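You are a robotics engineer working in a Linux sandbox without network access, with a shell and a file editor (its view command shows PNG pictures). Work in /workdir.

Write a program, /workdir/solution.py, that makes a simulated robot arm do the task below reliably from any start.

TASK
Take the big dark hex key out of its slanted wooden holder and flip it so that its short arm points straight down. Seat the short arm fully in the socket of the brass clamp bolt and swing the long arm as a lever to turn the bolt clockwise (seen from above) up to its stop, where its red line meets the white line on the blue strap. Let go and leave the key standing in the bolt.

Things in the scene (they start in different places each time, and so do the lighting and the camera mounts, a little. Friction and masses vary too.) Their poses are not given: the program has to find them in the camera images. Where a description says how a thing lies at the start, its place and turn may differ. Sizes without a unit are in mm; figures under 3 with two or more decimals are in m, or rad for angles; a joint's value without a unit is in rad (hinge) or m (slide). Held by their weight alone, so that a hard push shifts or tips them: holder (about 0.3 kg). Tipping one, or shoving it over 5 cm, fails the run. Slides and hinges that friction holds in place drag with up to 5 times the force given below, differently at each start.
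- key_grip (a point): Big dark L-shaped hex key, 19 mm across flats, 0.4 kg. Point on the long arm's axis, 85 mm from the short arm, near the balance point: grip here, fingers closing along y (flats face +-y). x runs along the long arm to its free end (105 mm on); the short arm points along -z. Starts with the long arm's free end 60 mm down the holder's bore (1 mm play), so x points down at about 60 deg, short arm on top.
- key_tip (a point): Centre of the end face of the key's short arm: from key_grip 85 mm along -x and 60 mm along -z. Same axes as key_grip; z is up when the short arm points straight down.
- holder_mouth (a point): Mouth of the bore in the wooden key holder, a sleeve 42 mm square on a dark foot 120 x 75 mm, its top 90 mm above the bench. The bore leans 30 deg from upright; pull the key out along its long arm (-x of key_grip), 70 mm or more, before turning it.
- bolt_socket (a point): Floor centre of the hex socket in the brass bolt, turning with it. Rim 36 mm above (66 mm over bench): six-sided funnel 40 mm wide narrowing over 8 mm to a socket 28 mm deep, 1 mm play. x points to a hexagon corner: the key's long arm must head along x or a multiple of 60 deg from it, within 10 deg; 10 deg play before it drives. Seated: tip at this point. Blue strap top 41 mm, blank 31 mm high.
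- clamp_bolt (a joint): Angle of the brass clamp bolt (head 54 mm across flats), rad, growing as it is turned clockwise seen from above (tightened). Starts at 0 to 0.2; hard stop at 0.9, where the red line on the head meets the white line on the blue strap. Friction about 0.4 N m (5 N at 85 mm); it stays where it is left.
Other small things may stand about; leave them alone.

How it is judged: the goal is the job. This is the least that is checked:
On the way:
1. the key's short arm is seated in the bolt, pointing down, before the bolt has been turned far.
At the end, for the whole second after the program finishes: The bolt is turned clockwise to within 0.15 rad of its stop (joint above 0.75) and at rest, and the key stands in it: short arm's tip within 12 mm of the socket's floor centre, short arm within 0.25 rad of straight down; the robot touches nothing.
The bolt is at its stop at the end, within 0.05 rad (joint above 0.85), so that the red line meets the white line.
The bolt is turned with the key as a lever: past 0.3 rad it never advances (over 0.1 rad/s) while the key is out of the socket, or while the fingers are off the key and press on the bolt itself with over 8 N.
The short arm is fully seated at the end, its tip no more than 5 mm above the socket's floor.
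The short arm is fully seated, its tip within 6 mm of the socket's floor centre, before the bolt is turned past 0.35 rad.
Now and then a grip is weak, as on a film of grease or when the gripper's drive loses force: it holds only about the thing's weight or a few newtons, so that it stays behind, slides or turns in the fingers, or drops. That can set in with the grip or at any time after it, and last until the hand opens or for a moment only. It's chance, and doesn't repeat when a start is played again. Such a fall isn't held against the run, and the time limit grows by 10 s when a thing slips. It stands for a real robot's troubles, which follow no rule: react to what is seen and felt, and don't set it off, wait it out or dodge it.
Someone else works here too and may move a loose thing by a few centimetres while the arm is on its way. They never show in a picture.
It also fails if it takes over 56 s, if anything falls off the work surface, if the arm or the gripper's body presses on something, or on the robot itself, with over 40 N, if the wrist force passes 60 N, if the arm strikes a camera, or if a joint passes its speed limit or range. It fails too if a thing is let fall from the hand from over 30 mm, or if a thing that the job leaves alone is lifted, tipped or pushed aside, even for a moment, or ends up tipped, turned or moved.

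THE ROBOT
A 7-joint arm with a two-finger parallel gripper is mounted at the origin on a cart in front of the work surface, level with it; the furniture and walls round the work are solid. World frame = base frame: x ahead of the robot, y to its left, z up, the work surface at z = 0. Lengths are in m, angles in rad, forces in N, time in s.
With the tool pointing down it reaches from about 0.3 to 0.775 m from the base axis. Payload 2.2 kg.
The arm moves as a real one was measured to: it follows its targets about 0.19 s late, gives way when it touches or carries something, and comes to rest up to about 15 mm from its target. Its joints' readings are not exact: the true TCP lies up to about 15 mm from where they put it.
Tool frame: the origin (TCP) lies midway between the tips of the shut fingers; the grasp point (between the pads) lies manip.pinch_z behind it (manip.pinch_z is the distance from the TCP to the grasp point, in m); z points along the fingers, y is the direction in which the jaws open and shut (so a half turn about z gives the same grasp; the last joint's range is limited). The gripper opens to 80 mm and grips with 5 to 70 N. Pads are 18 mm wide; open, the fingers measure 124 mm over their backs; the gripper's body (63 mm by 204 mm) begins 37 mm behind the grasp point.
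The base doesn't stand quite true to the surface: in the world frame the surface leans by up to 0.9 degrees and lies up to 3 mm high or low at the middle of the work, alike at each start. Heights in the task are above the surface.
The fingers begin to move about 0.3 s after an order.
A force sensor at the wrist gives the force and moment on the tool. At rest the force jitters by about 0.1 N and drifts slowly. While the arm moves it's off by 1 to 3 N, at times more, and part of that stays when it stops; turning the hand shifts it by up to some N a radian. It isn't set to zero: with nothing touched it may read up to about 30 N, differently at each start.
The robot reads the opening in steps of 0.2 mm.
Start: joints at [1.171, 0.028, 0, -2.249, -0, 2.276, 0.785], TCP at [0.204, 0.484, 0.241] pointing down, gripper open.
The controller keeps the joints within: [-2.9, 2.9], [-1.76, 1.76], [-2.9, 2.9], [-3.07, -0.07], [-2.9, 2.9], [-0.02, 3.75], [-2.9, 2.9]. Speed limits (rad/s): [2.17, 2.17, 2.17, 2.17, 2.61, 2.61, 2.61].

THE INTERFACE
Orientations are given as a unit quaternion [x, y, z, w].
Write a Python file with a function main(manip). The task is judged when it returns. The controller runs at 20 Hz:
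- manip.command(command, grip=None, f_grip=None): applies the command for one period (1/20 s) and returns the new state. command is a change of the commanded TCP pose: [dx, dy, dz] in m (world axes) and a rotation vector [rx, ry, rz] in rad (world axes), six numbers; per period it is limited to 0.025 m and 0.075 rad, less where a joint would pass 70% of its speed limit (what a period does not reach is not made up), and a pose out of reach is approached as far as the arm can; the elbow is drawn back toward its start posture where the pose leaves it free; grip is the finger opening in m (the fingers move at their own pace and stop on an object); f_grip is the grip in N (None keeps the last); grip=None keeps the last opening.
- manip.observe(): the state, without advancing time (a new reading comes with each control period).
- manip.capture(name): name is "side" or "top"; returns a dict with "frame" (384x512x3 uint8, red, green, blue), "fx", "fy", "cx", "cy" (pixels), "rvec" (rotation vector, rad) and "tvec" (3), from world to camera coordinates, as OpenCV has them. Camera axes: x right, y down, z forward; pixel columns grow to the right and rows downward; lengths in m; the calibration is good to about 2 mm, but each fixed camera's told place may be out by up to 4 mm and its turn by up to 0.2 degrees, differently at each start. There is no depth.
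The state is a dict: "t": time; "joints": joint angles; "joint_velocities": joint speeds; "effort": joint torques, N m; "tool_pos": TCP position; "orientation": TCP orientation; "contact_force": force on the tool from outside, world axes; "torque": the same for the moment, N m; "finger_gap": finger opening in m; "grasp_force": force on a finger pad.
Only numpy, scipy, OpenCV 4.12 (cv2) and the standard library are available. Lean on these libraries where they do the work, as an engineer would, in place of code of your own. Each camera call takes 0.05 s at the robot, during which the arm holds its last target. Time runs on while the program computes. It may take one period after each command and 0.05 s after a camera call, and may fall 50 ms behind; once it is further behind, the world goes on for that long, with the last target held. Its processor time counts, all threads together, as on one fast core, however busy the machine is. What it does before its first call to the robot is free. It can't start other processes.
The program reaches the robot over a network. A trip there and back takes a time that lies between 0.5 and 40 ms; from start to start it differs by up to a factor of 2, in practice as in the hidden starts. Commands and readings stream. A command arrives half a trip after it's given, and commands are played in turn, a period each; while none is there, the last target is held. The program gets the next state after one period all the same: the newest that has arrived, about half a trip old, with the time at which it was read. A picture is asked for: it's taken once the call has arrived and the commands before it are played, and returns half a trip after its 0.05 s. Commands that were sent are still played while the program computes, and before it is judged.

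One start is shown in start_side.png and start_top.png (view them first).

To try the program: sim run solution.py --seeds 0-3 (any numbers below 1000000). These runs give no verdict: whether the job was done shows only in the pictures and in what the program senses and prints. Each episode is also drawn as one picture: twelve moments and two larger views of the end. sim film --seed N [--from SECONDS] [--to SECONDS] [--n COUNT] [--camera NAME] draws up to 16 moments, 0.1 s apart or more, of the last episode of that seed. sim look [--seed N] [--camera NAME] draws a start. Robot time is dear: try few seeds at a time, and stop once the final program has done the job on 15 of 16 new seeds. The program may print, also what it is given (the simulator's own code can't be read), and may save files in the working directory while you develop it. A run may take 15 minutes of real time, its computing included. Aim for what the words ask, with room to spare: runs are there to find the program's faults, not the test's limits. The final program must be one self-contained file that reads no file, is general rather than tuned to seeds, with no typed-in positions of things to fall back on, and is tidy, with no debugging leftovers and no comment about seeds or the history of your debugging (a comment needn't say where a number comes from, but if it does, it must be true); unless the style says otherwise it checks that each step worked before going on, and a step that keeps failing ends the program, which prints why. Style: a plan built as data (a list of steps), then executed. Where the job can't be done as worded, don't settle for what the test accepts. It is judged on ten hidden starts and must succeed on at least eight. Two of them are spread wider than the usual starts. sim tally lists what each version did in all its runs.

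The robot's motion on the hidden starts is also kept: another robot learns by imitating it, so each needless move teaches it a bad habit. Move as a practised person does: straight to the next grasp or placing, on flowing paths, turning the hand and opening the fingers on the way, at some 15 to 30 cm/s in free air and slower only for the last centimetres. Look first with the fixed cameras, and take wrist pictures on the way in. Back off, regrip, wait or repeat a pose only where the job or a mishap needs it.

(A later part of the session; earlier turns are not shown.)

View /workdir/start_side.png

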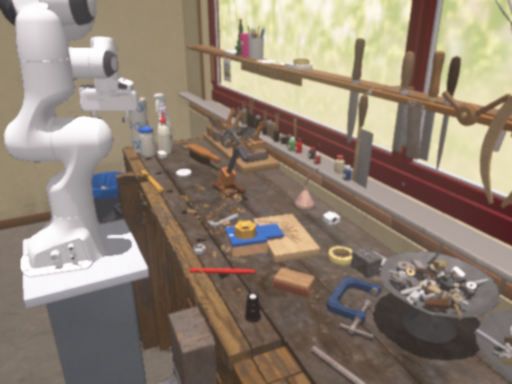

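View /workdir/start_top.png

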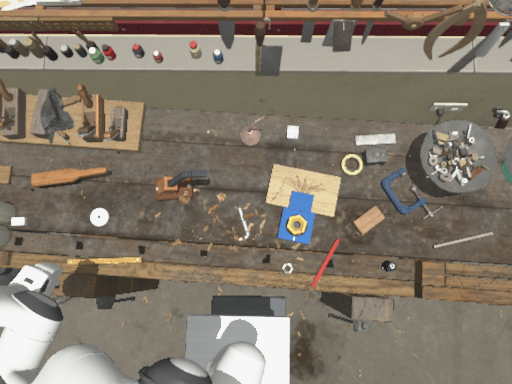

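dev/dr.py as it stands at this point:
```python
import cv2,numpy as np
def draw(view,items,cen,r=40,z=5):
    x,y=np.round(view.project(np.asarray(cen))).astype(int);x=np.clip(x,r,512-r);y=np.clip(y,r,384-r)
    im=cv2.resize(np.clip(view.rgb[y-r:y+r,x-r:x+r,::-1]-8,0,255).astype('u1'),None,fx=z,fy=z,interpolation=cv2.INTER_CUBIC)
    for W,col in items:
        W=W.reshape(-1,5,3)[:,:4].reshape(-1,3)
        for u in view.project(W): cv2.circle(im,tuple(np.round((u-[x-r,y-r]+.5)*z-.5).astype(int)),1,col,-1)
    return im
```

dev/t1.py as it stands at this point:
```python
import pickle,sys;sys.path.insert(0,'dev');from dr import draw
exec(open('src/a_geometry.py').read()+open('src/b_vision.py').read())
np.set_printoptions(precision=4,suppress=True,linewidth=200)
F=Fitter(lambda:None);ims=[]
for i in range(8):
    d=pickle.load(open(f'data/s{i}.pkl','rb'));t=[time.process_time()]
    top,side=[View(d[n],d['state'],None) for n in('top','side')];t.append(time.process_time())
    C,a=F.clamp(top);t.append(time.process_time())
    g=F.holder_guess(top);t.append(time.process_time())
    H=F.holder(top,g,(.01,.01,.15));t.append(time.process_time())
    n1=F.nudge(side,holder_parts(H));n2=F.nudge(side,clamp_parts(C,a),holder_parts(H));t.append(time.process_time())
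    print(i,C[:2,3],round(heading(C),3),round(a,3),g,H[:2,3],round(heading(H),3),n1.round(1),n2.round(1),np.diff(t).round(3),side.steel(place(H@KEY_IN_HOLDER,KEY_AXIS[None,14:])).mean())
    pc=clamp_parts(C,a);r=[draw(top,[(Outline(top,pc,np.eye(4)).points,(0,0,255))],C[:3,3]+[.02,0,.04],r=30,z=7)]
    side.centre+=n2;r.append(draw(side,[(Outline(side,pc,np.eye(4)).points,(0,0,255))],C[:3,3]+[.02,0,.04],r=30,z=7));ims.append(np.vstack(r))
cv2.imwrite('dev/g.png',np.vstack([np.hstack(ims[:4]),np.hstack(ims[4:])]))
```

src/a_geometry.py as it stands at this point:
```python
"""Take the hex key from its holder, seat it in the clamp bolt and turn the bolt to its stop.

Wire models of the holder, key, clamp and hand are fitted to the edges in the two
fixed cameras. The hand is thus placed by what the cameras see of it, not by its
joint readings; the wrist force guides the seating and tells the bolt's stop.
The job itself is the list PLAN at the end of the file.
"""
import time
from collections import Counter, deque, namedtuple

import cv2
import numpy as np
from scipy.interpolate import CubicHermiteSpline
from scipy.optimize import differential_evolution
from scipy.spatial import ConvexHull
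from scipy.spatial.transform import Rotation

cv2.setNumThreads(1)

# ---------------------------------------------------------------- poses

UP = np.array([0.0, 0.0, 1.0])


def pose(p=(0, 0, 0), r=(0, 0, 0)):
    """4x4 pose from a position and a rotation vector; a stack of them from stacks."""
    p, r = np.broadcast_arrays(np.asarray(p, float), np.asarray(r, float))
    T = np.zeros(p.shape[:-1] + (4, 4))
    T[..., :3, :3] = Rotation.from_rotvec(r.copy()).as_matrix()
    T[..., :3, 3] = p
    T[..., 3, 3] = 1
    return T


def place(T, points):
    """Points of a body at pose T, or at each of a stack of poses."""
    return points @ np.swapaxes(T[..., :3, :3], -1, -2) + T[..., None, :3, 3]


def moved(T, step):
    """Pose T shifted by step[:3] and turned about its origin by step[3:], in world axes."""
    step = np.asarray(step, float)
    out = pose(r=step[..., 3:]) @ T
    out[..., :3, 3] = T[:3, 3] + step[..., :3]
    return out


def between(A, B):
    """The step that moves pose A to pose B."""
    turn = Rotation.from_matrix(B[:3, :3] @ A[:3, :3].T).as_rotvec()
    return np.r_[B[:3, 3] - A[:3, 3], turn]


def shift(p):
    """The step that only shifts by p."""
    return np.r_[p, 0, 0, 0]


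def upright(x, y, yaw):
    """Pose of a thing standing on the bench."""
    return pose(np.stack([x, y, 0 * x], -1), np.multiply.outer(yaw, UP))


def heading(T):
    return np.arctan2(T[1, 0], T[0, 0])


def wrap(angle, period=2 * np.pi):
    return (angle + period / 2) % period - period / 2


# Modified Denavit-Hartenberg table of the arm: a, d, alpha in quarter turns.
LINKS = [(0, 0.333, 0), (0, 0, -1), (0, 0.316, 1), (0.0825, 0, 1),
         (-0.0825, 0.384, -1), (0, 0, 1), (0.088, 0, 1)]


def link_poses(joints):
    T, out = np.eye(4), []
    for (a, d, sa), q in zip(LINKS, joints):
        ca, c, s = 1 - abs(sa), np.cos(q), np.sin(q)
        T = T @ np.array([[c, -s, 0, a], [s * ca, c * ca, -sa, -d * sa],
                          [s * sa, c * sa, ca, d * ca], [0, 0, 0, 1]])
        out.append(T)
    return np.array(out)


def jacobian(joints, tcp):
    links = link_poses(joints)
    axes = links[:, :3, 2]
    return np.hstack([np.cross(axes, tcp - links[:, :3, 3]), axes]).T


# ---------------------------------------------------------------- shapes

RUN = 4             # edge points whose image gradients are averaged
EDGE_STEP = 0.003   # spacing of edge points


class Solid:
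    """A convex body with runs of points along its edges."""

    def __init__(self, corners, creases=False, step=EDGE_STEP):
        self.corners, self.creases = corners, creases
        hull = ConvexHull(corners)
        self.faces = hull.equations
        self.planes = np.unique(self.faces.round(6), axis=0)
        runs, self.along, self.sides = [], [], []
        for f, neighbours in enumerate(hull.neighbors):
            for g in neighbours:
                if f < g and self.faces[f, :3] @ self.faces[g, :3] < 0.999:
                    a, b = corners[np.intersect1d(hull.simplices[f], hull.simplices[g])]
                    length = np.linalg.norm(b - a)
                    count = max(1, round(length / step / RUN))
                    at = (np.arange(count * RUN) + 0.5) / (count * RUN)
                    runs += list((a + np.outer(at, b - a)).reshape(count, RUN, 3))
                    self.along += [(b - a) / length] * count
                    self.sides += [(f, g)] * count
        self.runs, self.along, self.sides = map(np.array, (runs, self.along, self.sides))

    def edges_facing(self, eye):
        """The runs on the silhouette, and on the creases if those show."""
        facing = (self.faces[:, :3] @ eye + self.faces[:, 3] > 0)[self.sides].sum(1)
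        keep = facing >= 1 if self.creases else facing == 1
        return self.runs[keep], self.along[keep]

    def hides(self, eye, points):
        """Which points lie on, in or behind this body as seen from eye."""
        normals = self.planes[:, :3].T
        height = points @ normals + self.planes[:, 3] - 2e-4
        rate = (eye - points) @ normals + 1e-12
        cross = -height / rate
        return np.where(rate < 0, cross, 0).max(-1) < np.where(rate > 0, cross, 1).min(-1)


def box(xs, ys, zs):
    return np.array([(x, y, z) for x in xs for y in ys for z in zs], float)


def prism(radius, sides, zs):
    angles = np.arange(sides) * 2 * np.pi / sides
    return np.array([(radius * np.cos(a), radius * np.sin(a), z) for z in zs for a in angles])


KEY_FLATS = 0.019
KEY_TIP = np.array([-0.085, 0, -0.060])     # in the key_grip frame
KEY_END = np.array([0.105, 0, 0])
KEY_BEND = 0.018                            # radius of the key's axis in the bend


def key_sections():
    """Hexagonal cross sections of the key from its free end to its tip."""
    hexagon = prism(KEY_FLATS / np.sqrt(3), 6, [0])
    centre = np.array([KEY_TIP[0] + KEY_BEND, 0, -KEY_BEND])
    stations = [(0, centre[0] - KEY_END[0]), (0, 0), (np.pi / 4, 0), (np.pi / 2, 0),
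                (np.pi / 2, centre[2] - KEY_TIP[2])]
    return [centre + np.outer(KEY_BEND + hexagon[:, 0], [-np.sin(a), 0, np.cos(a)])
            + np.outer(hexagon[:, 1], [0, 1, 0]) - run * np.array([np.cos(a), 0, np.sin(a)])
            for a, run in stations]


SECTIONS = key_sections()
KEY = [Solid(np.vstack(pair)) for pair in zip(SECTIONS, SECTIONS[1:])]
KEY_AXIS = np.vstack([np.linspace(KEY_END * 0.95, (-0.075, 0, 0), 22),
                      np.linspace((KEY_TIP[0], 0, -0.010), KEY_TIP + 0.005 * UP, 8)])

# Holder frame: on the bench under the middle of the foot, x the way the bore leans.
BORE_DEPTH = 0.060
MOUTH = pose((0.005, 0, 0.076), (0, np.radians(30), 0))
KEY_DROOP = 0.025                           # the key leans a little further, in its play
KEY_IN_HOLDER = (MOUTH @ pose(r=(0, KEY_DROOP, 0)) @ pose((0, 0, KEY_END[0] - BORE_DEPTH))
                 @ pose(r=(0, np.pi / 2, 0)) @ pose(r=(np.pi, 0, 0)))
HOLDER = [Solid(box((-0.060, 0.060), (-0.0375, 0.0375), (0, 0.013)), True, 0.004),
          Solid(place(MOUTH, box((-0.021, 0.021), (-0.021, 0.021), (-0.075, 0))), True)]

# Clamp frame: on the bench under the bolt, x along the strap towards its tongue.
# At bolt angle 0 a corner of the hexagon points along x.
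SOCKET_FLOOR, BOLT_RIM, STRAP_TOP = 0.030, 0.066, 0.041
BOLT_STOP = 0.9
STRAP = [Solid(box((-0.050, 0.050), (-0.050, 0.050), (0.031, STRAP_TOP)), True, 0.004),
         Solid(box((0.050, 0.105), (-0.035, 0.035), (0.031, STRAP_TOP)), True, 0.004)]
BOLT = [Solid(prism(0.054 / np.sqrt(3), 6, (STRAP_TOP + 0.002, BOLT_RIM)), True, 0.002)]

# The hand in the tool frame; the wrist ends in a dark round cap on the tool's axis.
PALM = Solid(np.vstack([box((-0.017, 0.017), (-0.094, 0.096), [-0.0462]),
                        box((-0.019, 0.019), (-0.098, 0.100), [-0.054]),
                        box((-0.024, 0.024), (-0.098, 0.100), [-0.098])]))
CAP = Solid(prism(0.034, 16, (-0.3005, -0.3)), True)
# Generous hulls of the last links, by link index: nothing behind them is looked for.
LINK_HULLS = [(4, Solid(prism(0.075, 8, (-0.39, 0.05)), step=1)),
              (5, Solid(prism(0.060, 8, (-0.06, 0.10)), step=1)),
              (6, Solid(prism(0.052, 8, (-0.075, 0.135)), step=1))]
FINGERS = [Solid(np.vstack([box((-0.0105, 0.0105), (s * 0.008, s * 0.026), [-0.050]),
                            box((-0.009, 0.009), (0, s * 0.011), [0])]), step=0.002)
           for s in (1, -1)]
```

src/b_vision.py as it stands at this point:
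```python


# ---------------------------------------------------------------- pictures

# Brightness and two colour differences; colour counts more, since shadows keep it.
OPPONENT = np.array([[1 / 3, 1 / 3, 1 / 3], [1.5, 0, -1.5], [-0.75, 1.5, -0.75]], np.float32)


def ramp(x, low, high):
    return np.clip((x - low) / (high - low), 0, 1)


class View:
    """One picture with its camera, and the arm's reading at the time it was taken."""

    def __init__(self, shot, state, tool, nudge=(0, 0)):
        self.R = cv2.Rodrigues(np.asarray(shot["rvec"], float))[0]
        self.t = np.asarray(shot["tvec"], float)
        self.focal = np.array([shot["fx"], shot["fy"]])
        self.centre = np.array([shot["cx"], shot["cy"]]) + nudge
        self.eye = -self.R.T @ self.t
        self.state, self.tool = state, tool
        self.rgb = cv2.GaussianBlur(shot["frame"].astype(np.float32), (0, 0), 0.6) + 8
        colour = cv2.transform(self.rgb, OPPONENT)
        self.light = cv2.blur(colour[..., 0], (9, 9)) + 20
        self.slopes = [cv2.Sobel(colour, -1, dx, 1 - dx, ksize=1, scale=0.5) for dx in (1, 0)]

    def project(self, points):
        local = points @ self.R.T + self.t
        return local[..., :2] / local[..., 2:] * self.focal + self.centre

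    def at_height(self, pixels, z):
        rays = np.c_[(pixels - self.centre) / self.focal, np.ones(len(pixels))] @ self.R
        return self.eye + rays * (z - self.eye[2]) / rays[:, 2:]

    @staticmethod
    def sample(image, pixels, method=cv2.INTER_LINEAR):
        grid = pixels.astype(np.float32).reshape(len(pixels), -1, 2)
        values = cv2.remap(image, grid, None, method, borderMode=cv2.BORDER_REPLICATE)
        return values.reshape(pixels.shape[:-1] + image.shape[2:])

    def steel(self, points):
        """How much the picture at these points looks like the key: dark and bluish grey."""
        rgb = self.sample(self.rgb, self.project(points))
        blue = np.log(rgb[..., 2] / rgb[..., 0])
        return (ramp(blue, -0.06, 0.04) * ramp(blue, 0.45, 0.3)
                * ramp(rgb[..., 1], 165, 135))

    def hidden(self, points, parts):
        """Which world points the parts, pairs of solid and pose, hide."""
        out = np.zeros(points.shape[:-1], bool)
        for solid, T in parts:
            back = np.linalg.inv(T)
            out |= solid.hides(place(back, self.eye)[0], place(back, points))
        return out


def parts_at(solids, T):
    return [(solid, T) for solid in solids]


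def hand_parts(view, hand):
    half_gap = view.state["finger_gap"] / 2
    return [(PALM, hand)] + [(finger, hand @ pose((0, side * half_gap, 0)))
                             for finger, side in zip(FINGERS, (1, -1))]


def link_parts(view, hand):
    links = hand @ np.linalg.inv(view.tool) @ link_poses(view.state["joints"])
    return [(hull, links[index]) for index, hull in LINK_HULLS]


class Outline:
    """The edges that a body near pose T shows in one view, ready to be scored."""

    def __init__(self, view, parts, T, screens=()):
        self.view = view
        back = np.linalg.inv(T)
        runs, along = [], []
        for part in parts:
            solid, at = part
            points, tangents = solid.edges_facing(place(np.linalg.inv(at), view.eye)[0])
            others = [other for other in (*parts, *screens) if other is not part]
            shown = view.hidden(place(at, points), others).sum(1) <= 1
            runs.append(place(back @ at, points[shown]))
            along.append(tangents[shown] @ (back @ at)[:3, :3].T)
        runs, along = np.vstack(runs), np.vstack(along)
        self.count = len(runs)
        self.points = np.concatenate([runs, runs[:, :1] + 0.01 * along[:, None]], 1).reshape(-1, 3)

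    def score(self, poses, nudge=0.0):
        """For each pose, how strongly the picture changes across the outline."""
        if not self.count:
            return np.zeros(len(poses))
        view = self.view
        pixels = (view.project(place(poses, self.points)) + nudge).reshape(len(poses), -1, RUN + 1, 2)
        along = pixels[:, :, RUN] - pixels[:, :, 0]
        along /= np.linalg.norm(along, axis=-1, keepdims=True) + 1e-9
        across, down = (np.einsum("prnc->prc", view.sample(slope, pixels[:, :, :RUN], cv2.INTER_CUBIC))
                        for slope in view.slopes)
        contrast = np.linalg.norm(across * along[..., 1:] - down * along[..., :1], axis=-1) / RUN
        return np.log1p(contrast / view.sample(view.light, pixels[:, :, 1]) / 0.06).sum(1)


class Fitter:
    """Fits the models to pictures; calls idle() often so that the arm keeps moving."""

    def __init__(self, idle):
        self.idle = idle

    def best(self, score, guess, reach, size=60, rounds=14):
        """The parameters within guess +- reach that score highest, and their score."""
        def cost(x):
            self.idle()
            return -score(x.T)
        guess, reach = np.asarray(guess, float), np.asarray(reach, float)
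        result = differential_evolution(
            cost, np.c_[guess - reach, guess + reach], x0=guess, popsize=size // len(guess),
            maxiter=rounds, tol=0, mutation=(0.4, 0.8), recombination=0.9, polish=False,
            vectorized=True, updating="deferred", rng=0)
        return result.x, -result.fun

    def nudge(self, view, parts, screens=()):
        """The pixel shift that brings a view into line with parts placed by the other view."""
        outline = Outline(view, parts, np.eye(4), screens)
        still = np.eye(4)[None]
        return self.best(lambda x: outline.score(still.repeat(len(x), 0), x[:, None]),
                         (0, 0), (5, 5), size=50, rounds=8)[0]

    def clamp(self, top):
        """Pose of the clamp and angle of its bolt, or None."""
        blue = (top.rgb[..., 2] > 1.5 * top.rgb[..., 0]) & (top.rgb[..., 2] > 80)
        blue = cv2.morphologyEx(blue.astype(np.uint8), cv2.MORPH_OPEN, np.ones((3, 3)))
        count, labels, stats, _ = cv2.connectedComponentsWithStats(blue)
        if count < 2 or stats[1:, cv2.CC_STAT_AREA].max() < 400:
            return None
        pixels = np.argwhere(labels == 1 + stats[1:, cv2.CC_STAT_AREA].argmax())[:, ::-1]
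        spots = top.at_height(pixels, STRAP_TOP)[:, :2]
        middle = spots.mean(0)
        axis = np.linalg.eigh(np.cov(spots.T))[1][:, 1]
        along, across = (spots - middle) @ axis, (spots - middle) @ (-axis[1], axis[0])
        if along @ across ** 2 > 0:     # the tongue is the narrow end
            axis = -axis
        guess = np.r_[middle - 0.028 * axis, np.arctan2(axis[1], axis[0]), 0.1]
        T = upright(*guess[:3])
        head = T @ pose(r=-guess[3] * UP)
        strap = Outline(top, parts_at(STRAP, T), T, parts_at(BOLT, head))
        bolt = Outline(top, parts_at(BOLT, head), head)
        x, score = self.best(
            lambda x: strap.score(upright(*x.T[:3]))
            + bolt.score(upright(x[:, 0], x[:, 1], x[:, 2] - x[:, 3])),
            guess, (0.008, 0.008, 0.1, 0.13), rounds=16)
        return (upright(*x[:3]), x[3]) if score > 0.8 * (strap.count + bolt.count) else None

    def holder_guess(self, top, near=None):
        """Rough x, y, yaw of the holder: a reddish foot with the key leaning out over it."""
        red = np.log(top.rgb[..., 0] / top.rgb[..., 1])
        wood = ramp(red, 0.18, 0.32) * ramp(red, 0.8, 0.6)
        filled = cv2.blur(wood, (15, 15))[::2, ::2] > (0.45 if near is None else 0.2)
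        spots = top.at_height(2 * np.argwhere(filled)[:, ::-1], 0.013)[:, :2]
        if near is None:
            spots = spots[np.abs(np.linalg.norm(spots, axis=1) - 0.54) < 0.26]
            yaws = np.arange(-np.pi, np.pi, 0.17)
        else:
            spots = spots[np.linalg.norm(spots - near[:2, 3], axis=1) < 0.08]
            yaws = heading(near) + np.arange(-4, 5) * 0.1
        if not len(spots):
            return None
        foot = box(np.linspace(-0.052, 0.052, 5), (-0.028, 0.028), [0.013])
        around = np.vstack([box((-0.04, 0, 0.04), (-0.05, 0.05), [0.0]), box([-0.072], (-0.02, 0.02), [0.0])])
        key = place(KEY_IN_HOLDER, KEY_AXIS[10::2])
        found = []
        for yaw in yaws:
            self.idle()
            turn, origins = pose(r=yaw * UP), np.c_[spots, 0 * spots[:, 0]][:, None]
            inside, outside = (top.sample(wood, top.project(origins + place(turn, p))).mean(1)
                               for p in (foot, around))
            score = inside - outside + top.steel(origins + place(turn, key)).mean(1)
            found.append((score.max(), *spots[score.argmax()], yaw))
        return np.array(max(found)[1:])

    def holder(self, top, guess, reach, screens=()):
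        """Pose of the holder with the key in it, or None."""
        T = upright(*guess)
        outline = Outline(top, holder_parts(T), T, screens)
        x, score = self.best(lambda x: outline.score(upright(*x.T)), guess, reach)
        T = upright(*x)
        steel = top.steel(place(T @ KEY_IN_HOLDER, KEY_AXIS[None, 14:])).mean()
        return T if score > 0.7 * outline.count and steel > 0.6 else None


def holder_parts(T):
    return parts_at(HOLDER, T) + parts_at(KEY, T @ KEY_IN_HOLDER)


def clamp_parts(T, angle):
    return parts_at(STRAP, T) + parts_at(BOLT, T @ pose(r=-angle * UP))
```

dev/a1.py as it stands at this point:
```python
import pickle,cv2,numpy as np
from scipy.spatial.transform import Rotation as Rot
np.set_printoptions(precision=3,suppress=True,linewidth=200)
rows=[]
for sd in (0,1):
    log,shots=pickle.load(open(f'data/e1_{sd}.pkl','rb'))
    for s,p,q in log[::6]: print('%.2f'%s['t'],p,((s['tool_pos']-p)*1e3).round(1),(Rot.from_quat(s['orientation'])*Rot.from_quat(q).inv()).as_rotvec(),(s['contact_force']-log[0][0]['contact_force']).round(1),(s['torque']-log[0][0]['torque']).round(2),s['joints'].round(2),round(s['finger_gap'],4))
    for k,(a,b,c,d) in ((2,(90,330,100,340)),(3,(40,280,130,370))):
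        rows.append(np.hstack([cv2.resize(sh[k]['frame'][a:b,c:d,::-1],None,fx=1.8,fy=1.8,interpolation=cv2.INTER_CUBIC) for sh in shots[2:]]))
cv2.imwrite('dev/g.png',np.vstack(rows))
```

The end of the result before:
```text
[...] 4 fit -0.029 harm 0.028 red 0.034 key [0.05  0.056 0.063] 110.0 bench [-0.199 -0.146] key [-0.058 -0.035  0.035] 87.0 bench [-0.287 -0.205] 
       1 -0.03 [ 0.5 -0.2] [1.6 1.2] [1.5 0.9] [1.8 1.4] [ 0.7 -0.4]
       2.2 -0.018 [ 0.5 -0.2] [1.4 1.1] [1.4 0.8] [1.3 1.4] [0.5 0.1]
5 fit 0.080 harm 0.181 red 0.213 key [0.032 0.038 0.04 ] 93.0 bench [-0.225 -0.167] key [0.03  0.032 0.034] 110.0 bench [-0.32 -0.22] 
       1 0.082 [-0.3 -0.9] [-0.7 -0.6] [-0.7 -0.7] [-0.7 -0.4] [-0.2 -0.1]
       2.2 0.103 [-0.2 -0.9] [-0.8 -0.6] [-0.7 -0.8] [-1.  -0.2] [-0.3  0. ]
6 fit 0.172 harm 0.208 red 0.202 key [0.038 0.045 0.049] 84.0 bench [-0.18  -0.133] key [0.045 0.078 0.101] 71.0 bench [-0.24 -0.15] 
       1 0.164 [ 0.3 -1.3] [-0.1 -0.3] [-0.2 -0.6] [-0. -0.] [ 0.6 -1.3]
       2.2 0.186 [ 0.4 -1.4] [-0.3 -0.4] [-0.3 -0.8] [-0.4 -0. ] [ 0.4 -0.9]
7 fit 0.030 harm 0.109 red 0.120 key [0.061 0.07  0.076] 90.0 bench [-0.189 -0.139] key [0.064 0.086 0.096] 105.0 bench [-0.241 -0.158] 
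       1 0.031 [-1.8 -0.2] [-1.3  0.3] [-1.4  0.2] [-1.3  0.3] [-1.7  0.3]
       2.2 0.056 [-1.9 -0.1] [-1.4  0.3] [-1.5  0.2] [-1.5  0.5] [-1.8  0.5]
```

```bash
cd /workdir; python3 - <<'E'
import re
a=open('src/a_geometry.py').read()
a=a.replace("(STRAP_TOP + 0.002, BOLT_RIM)), True, 0.002)","(0.036, BOLT_RIM)), True, 0.002)")
open('src/a_geometry.py','w').write(a)
b=open('src/b_vision.py').read()
b=b.replace("ramp(blue, -0.06, 0.04)","ramp(blue, -0.13, -0.02)")
i=b.index("        guess = np.r_[middle");j=b.index("    def holder_guess")
b=b[:i]+'''        guess = np.r_[middle - 0.028 * axis, np.arctan2(axis[1], axis[0])]
        T = upright(*guess)
        outline = Outline(top, parts_at(STRAP, T), T, parts_at(BOLT, T))
        x, score = self.best(lambda x: outline.score(upright(*x.T)), guess, (0.008, 0.008, 0.1))
        if score < 0.7 * outline.count:
            return None
        # The head's corners make the brightness round its rim rise and fall six times.
        T = upright(*x)
        rim = np.array([prism(radius, 120, [BOLT_RIM]) for radius in (0.027, 0.029, 0.031)])
        brightness = top.sample(top.rgb, top.project(place(T, rim)), cv2.INTER_CUBIC)[..., 0].mean(0)
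        return T, np.clip(np.angle(np.fft.rfft(brightness)[6]) / 6, 0, 0.2)

'''+b[j:]
i=b.index("\n\ndef holder_parts")
b=b[:i]+'''
    def hand(self, views, error, reach, screens):
        """The step from the hand's reading to the hand as seen, searched round error."""
        outlines = []
        for view in views:
            hand = moved(view.tool, error)
            behind = link_parts(view, hand) + screens(hand)
            outlines.append([Outline(view, hand_parts(view, hand), hand, behind),
                             Outline(view, [(CAP, hand)], hand)])
            self.idle()

        def score(steps):
            fit = sum(outline.score(moved(view.tool, steps))
                      for view, pair in zip(views, outlines) for outline in pair)
            return fit - (((steps - error) / HAND_SPREAD) ** 2).sum(1)

        turn = error[3:]
        found, _ = self.best(lambda x: score(np.c_[x, np.tile(turn, (len(x), 1))]),
                             error[:3], [reach] * 3, rounds=10)
        return self.best(score, np.r_[found, turn], [0.003] * 3 + [0.025] * 3, rounds=14)[0]

    def key(self, views, bases, reach, spread, screens):
        """Fit the key near one pose per view; returns its displacement and how sure that is.

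        The displacement is a pose in the key's own frame, within +- reach. Sureness
        is the share of the key's visible length that has the key's colour.
        """
        free = np.flatnonzero(reach)
        reach, spread = np.asarray(reach)[free], np.asarray(spread)[free]

        def poses(x):
            steps = np.zeros(x.shape[:-1] + (6,))
            steps[..., free] = x
            return pose(steps[..., :3], steps[..., 3:])

        x = np.zeros(len(free))
        for span, size in ((reach, 150), (np.minimum(reach, np.where(free < 3, 0.003, 0.05)), 60)):
            seen = []
            for view, base, hiding in zip(views, bases, screens):
                T = base @ poses(x)
                seen.append((view, base, Outline(view, parts_at(KEY, T), T, hiding),
                             KEY_AXIS[~view.hidden(place(T, KEY_AXIS), hiding)]))
                self.idle()

            def colour(x):
                return sum(view.steel(place(base @ poses(x), axis)).sum(1)
                           for view, base, _, axis in seen if len(axis))

            def score(x):
                edges = sum(outline.score(base @ poses(x)) for _, base, outline, _ in seen)
                return edges + colour(x) - np.log1p((x / spread) ** 2).sum(1)

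            x, _ = self.best(score, x, span, size=size, rounds=12)
        visible = sum(len(axis) for *_, axis in seen)
        return poses(x), (colour(x[None])[0] / visible if visible > 5 else 0.0)
'''+b[i:]
b=b.replace('''np.float32)


def ramp''','''np.float32)
# How far the hand is expected to be from where it was last thought to be (m, rad).
HAND_SPREAD = np.array([0.008, 0.008, 0.008, 0.010, 0.010, 0.010])


def ramp''')
open('src/b_vision.py','w').write(b)
E
cat > src/c_arm.py <<'E'


# ---------------------------------------------------------------- the arm

PERIOD = 0.05
LAG = 0.19              # the arm follows its targets this late
FINGER_LAG = 0.3
THINK_TIME = 0.03       # computing allowed between two commands
# Joint friction leaves each joint this far behind its target.
JOINT_DRAG = np.array([0.003, 0.007, 0.001, 0.001, 0.016, 0.014, 0.016])
TRIM_RATE = 0.10        # share of the tracking error taken up each period
TRIM_LIMIT = np.array([0.03, 0.03, 0.03, 0.15, 0.15, 0.15])
TURN_LENGTH = 0.25      # a radian of turning takes as long as this much travel

# A pose to pass, the velocity there, and the mean speed on the way to it.
Via = namedtuple("Via", "pose velocity speed")


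class Arm:
    """Streams a reference pose to the robot and trims out friction and sag.

    Poses given to it are poses as the cameras see them; `error` is the step
    from the robot's own reading to that.
    """

    def __init__(self, manip):
        self.manip = manip
        self.read(manip.observe())
        self.sent = self.reference = self.reading
        self.error, self.velocity, self.trim = np.zeros(6), np.zeros(6), np.zeros(6)
        self.drag = np.zeros(7)
        self.past = deque([(self.time, self.reference)], maxlen=12)
        self.forces = deque([self.state["contact_force"]], maxlen=6)
        self.path, self.clock = None, 0.0
        self.opening = self.squeeze = None
        self.trimming = True

    def read(self, state):
        self.state, self.time = state, state["t"]
        self.reading = pose(state["tool_pos"], Rotation.from_quat(state["orientation"]).as_rotvec())
        self.busy_since = time.process_time()

    @property
    def hand(self):
        return moved(self.reading, self.error)

    @property
    def target(self):
        return moved(self.reference, self.error)

    @property
    def time_left(self):
        return self.path[1].x[-1] - self.clock if self.path else 0.0

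    def force(self, periods=2):
        return np.mean(list(self.forces)[-periods:], axis=0)

    def follow(self, *vias):
        """Start on a smooth path from the present motion through the vias."""
        points = np.array([np.zeros(6)] + [between(self.target, via.pose) for via in vias])
        velocities = [self.velocity] + [via.velocity for via in vias]
        legs = np.linalg.norm(np.diff(points, axis=0) * np.repeat([1, TURN_LENGTH], 3), axis=1)
        spans = np.maximum(legs / [via.speed for via in vias], 3 * PERIOD)
        self.path = self.reference, CubicHermiteSpline(np.r_[0, spans.cumsum()], points, velocities)
        self.clock = 0.0

    def halt(self):
        """Drop the path and take the target back to where the hand is."""
        self.path, self.velocity, self.reference = None, np.zeros(6), self.reading
        self.past.clear()
        self.past.append((self.time, self.reference))

    def tick(self, step=None):
        """One period: go on along the path, or move the target by step."""
        before = self.reference
        if step is not None:
            self.path, self.reference = None, moved(before, step)
        elif self.path:
            start, spline = self.path
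            self.clock = min(self.clock + PERIOD, spline.x[-1])
            self.reference = moved(start, spline(self.clock))
            if self.clock >= spline.x[-1]:
                self.path = None
        advance = between(before, self.reference)
        self.velocity = advance / PERIOD

        J = jacobian(self.state["joints"], self.state["tool_pos"])
        if self.trimming:
            travel = np.linalg.pinv(J) @ advance
            self.drag += (np.sign(travel) - self.drag) * -np.expm1(-np.abs(travel) / 0.002)
            times, poses = zip(*self.past)
            misses = np.array([between(self.reading, T) for T in poses])
            miss = [np.interp(self.time - LAG, times, column) for column in misses.T]
            self.trim = np.clip(self.trim + TRIM_RATE * np.array(miss), -TRIM_LIMIT, TRIM_LIMIT)
        command = between(self.sent, moved(self.reference, self.trim + J @ (JOINT_DRAG * self.drag)))
        command /= max(1, np.linalg.norm(command[:3]) / 0.024, np.linalg.norm(command[3:]) / 0.07)
        self.sent = moved(self.sent, command)
        self.read(self.manip.command(command, grip=self.opening, f_grip=self.squeeze))
        self.past.append((self.time, self.reference))
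        self.forces.append(self.state["contact_force"])

    def idle(self):
        if time.process_time() - self.busy_since > THINK_TIME:
            self.tick()

    def run(self, leaving=0.0, watch=lambda: None):
        """Go on until only `leaving` seconds of the path are left."""
        while self.time_left > leaving:
            self.tick()
            watch()

    def hold(self, seconds):
        for _ in range(round(seconds / PERIOD)):
            self.tick()

    def snap(self, camera):
        """A picture, with the state and the hand's reading that belong to it."""
        shot = self.manip.capture(camera)
        self.read(self.manip.observe())
        self.past.append((self.time, self.reference))
        return shot, self.state, self.reading
E
cat > src/d_job.py <<'E'


# ---------------------------------------------------------------- the job

STILL = np.zeros(6)
HAND_TILT = np.radians(15)      # towards the bend: shares the 60 deg flip between pick and seat
OPEN, NEARLY_SHUT = 0.060, 0.036
SQUEEZE = 70.0
LEVER_HEADING = np.radians(120)
SOCKET_PLAY = np.radians(10)


class Setback(Exception):
    """A step did not work; `resume` names the step to go on from, None if there is none."""

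    def __init__(self, why, resume=None):
        super().__init__(why)
        self.resume = resume


class Job:
    """What is known of the scene, and the steps that act on it."""

    def __init__(self, manip):
        self.arm = Arm(manip)
        self.fit = Fitter(self.arm.idle)
        # The hand's pose in the key's frame, as planned; `held` is the key's in the hand's.
        self.grasp = pose(r=(np.pi, 0, 0)) @ pose(r=(0, HAND_TILT, 0)) @ pose((0, 0, manip.pinch_z))
        self.held = np.linalg.inv(self.grasp)
        self.holder = self.clamp = self.bolt_angle = None
        self.holder_nudge = self.clamp_nudge = np.zeros(2)

    @property
    def key(self):
        return self.arm.hand @ self.held

    @property
    def tip(self):
        return place(self.key, KEY_TIP)[0]

    @property
    def socket(self):
        return self.clamp[:3, 3] + SOCKET_FLOOR * UP

    def pictures(self, nudge):
        top = self.arm.snap("top")
        self.arm.tick()
        side = self.arm.snap("side")
        self.arm.tick()
        return [View(*top), View(*side, nudge)]

    def see_key_in_hand(self, views, scenery):
        arm = self.arm
        arm.error = self.fit.hand(views, arm.error, 0.010, lambda hand: parts_at(KEY, hand @ self.held))
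        hands = [moved(view.tool, arm.error) for view in views]
        screens = [hand_parts(view, hand) + link_parts(view, hand) + scenery
                   for view, hand in zip(views, hands)]
        slip, sure = self.fit.key(views, [hand @ self.held for hand in hands],
                                  (0.012, 0.003, 0.008, 0, 0.15, 0), (0.004, 0.001, 0.003, 1, 0.03, 1), screens)
        note("key", arm.error, between(np.eye(4), slip), sure)
        self.held = self.held @ slip
        return sure

    def survey(self):
        top, side = View(*self.arm.snap("top")), View(*self.arm.snap("side"))
        clamp, guess = self.fit.clamp(top), self.fit.holder_guess(top)
        self.holder = None if guess is None else self.fit.holder(top, guess, (0.01, 0.01, 0.15))
        if clamp is None or self.holder is None:
            raise Setback("the clamp or the holder with the key is not to be seen", "survey")
        self.clamp, self.bolt_angle = clamp
        self.holder_nudge = self.fit.nudge(side, holder_parts(self.holder))
        self.clamp_nudge = self.fit.nudge(side, clamp_parts(*clamp), holder_parts(self.holder))

    def reach(self):
        arm = self.arm
        arm.opening, arm.squeeze = OPEN, SQUEEZE
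        grasp = self.holder @ KEY_IN_HOLDER @ self.grasp
        inward = shift(grasp[:3, 2])
        arm.follow(Via(moved(grasp, -0.10 * inward), 0.08 * inward, 0.24),
                   Via(moved(grasp, -0.05 * inward), STILL, 0.055))
        arm.run(leaving=0.7)
        views = self.pictures(self.holder_nudge)
        top = views[0]
        hand = moved(top.tool, arm.error)
        screens = hand_parts(top, hand) + link_parts(top, hand)
        holder = self.fit.holder(top, np.r_[self.holder[:2, 3], heading(self.holder)], (0.004, 0.004, 0.05), screens)
        if holder is None:
            guess = self.fit.holder_guess(top, self.holder)
            holder = None if guess is None else self.fit.holder(top, guess, (0.01, 0.01, 0.15), screens)
        if holder is None:
            raise Setback("the key is no longer seen in its holder")
        note("holder", between(self.holder, holder))
        self.holder = holder
        arm.error = self.fit.hand(views, arm.error, 0.022, lambda hand: holder_parts(holder))
        note("hand", arm.error)

    def grip(self):
        arm = self.arm
        self.held = np.linalg.inv(self.grasp)
        arm.opening = NEARLY_SHUT
        arm.follow(Via(self.holder @ KEY_IN_HOLDER @ self.grasp, STILL, 0.08))
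        arm.run()
        arm.opening = 0.0
        for _ in range(30):
            arm.tick()
            if arm.state["grasp_force"] > 0.5 * SQUEEZE:
                break
        note("grip", between(self.holder @ KEY_IN_HOLDER, self.key), arm.state["finger_gap"])
        if abs(arm.state["finger_gap"] - KEY_FLATS) > 0.003:
            raise Setback("the fingers did not close on the key's flats")
        self.held = np.linalg.inv(arm.hand) @ self.holder @ KEY_IN_HOLDER
        arm.halt()

    def draw(self):
        arm = self.arm
        out = shift((self.holder @ MOUTH @ pose(r=(0, KEY_DROOP / 2, 0)))[:3, 2])
        arm.follow(Via(moved(arm.target, 0.070 * out), 0.08 * out, 0.075),
                   Via(moved(arm.target, 0.105 * out), STILL, 0.05))
        arm.run(leaving=0.6)
        self.see_key_in_hand(self.pictures(self.holder_nudge), parts_at(HOLDER, self.holder))

    def over_socket(self, height):
        """The hand's pose for the key lined up with the socket, its tip this high over the floor."""
        corner = heading(self.clamp) - self.bolt_angle
        yaw = LEVER_HEADING + wrap(corner - LEVER_HEADING, np.pi / 3)
        return pose(self.socket + height * UP, yaw * UP) @ pose(-KEY_TIP) @ np.linalg.inv(self.held)

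    def carry(self):
        arm = self.arm
        down = shift(-UP)
        arm.follow(Via(self.over_socket(0.085), 0.06 * down, 0.22),
                   Via(self.over_socket(0.052), STILL, 0.04))
        arm.run(leaving=0.6)
        self.see_key_in_hand(self.pictures(self.clamp_nudge), clamp_parts(self.clamp, self.bolt_angle))

    def seat(self):
        arm = self.arm
        down = shift(-UP)
        arm.follow(Via(self.over_socket(0.038), 0.02 * down, 0.025))
        arm.run()
        self.rest = arm.force(4)
        pressed = 0
        for _ in range(100):
            force = arm.force() - self.rest
            arm.trimming = force[2] < 2.0 and np.linalg.norm(force[:2]) < 2.0
            sideways = 0.002 * np.sign(force[:2]) * np.maximum(np.abs(force[:2]) - 1.0, 0)
            arm.tick(PERIOD * shift(np.r_[sideways, -0.025 * np.clip(1 - force[2] / 6.0, -0.5, 1)]))
            depth = self.tip[2] - self.socket[2]
            note("seat", self.tip - self.socket, force)
            pressed = pressed + 1 if force[2] > 4.0 and depth < 0.006 else 0
            if pressed >= 3:
                break
        else:
            raise Setback("the key does not go down into the socket")
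        self.see_key_in_hand(self.pictures(self.clamp_nudge), clamp_parts(self.clamp, self.bolt_angle))
        note("seated", self.tip - self.socket, between(self.over_socket(0), arm.hand))

    def turn(self):
        arm = self.arm
        axis = self.tip
        stop = heading(self.over_socket(0) @ self.held) - (BOLT_STOP - self.bolt_angle) - SOCKET_PLAY
        arm.trimming = False
        for i in range(140):
            force = arm.force() - self.rest
            outward = self.key[:3, 0]
            tangent = np.cross(outward, UP)
            left = wrap(heading(self.key) - stop)
            rate = min(0.5, 0.1 * (i + 1), max(0.15, 2 * left))
            spin = -rate * UP
            lever = arm.target[:3, 3] - place(arm.target @ self.held, KEY_TIP)[0]
            slide = 0.001 * (force @ outward) * outward + 0.001 * (force[2] - 3) * UP
            arm.tick(PERIOD * np.r_[np.cross(spin, lever) + slide, spin])
            note("turn", left, np.array([force @ outward, force @ tangent, force[2]]), self.tip - axis,
                 between(arm.hand, arm.target), arm.state["finger_gap"])
            if force @ tangent < -32 or left < -0.2:
                break

    def release(self):
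        arm = self.arm
        arm.follow(Via(arm.hand, STILL, 0.08))
        arm.run()
        arm.opening = 0.05
        arm.hold(0.6)
        arm.trimming = True
        arm.follow(Via(moved(arm.hand, -0.08 * shift(arm.hand[:3, 2])), STILL, 0.12))
        arm.run()


Step = namedtuple("Step", "name action tries")
PLAN = [
    Step("survey", Job.survey, 3),
    Step("reach", Job.reach, 4),
    Step("grip", Job.grip, 4),
    Step("draw", Job.draw, 4),
    Step("carry", Job.carry, 4),
    Step("seat", Job.seat, 4),
    Step("turn", Job.turn, 4),
    Step("release", Job.release, 3),
]


def main(manip):
    job, tried = Job(manip), Counter()
    names = [step.name for step in PLAN]
    index = 0
    while index < len(PLAN):
        step = PLAN[index]
        tried[step.name] += 1
        try:
            note("STEP", step.name)
            step.action(job)
            index += 1
        except Setback as setback:
            print(f"{step.name}: {setback}")
            if setback.resume is None or tried[step.name] >= step.tries:
                print("Giving up.")
                return
            index = names.index(setback.resume)
    print("Done.")
E
cat > dev/wrap.py <<'E'


import pickle as _pk, sys as _sys, traceback as _tb
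_main = main
_REC = {"log": [], "shots": [], "notes": []}
_NOW = [0.0]
def note(*a):
    _REC["notes"].append((_NOW[0],) + a)
class _Proxy:
    def __init__(s, m): s.m = m; s.pinch_z = m.pinch_z
    def observe(s): return s.m.observe()
    def command(s, c, grip=None, f_grip=None):
        st = s.m.command(c, grip=grip, f_grip=f_grip); _NOW[0] = st["t"]
        _REC["log"].append((st, np.array(c), grip, _J[0].arm.reference, _J[0].arm.error)); return st
    def capture(s, n):
        b = s.m.observe(); c = s.m.capture(n); j = _J[0]
        _REC["shots"].append(dict(name=n, shot=c, before=b, state=s.m.observe(), error=j.arm.error, held=j.held, holder=j.holder, clamp=j.clamp, angle=j.bolt_angle, hn=j.holder_nudge, cn=j.clamp_nudge)); return c
_J = []
_init = Job.__init__
def _i(s, m): _J.append(s); _init(s, m)
Job.__init__ = _i
def main(manip):
    p = _Proxy(manip)
    try:
        _main(p)
        print("t end %.2f" % _NOW[0]); _REC["end"] = _NOW[0]
        p.capture("top"); p.capture("side")
        if _CHECK:
            arm = _J[0].arm; arm.trimming = True
            T = arm.target.copy(); T[2, 3] = max(T[2, 3] + .03, .22); T2 = T.copy(); T2[1, 3] = _J[0].socket[1] + .27
            arm.follow(Via(T, STILL, .2), Via(T2, STILL, .25)); arm.run(); arm.hold(.2)
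            p.capture("top"); p.capture("side")
    except Exception:
        print(_tb.format_exc())
    tag = int(abs(_REC["shots"][0]["shot"]["tvec"][0]) * 1e7)
    _pk.dump(_REC, open("/workdir/data/r_%d.pkl" % tag, "wb")); print("REC", tag)
E
cat > dev/go.sh <<'E'
#!/bin/bash
# usage: go.sh seeds [check]
cd /workdir
cat src/[a-d]_*.py dev/wrap.py ${EXTRA} > dev/run.py; echo "_CHECK=${2:-0}" >> dev/run.py
sim run dev/run.py --seeds $1 > dev/out.txt; grep -v 'REC\|drawn' dev/out.txt
awk '/^seed [0-9]+:/{s=$2;sub(":","",s)} /REC/{system("mv data/r_"$2".pkl data/run"s".pkl")}' dev/out.txt
E
chmod +x dev/go.sh
cat > dev/notes.py <<'E'
import pickle,sys,numpy as np
np.set_printoptions(precision=3,suppress=True,linewidth=220)
R=pickle.load(open(f'data/run{sys.argv[1]}.pkl','rb'));ev=int(sys.argv[2]) if len(sys.argv)>2 else 1
def f(a):
    if isinstance(a,np.ndarray):
        if a.shape==(6,): return '[%s mm %s]'%(' '.join('%.1f'%x for x in a[:3]*1e3),' '.join('%.3f'%x for x in a[3:]))
        if np.abs(a).max()<.1 : return '[%s mm]'%' '.join('%5.1f'%x for x in a.ravel()*1e3)
        return '[%s]'%' '.join('%5.2f'%x for x in a.ravel())
    return '%.4g'%a if isinstance(a,(float,np.floating)) else str(a)
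for i,n in enumerate(R['notes']):
    if n[1] in('seat','turn') and (ev==0 or i%ev): continue
    print('%.2f'%n[0],*map(f,n[1:]))
E
cat > dev/cap_fit.py <<'E'
import pickle,sys;sys.path.insert(0,'dev');from dr import draw
exec(open('src/a_geometry.py').read()+open('src/b_vision.py').read())
np.set_printoptions(precision=4,suppress=True,linewidth=200)
F=Fitter(lambda:None);rows=[]
tool=lambda s:pose(s['tool_pos'],Rotation.from_quat(s['orientation']).as_rotvec())
CAP0=CAP
for sd,nd in ((0,[(-1.5,0),(-1.2,1.)]),(1,[(2.4,.7),(2.1,1.)])):
    log,shots=pickle.load(open(f'data/e1_{sd}.pkl','rb'));r=[]
    for k,sh in enumerate(shots[2:]):
        T=tool(sh[1]);V=[View(sh[2],sh[1],T),View(sh[3],sh[1],T,nd[k//2])]
        CAP=CAP0;t=time.process_time();e=F.hand(V,np.zeros(6),.022,lambda h:[]);t=time.process_time()-t;H=moved(T,e)
        best=[]
        for rad in (.031,.032,.033,.034,.035,.036):
          for z in np.arange(-.31,-.28,.002):
            c=Solid(prism(rad,16,(z-.0005,z)),True);best.append((sum(o.score(H[None])[0]/o.count for v in V for o in [Outline(v,[(c,H)],H)]),rad,z))
        print(sd,sh[0],e,t,max(best))
        r.append(np.vstack([draw(v,[(place(H,o.points),(0,0,255)) for o in (Outline(v,hand_parts(v,H),H,link_parts(v,H)),Outline(v,[(CAP,H)],H))],place(H,np.array([0,0,-.15]))[0],r=70,z=3) for v in V]))
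    rows.append(np.hstack(r))
cv2.imwrite('dev/g.png',np.vstack(rows))
E
OMP_NUM_THREADS=1 python3 dev/cap_fit.py
```

View /workdir/dev/g.png

```text
0 pre [-0.002   0.0005 -0.0073 -0.0028  0.0034 -0.0022] 0.12363223299999998 (np.float64(1.4997258984623865), 0.033, np.float64(-0.3))
0 up [-0.0022  0.0019 -0.0084  0.0062  0.017  -0.0042] 0.12207575100000001 (np.float64(1.5536110581190026), 0.033, np.float64(-0.3))
0 hover120 [-0.0027  0.0044 -0.0048  0.0098  0.0141  0.0061] 0.0951189 (np.float64(2.51528565622049), 0.032, np.float64(-0.296))
0 hover70 [-0.0012  0.0054 -0.0069  0.0099  0.0115  0.0007] 0.09198984599999993 (np.float64(2.5840418284511992), 0.033, np.float64(-0.296))
1 pre [-0.0082  0.0056 -0.0043  0.0124  0.0153 -0.0094] 0.109301066 (np.float64(2.4369500972635203), 0.034, np.float64(-0.3))
1 up [-0.0056  0.007  -0.0073  0.01    0.0093 -0.0021] 0.11390377200000001 (np.float64(2.0593220907501486), 0.035, np.float64(-0.3))
1 hover120 [-0.0075  0.0049 -0.0036  0.005   0.0081  0.0057] 0.08449567800000013 (np.float64(2.5729764494059677), 0.033, np.float64(-0.298))
1 hover70 [-0.0076  0.0066 -0.0051  0.0076  0.0119  0.0044] 0.09057103400000033 (np.float64(2.5756946984216595), 0.033, np.float64(-0.298))
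```

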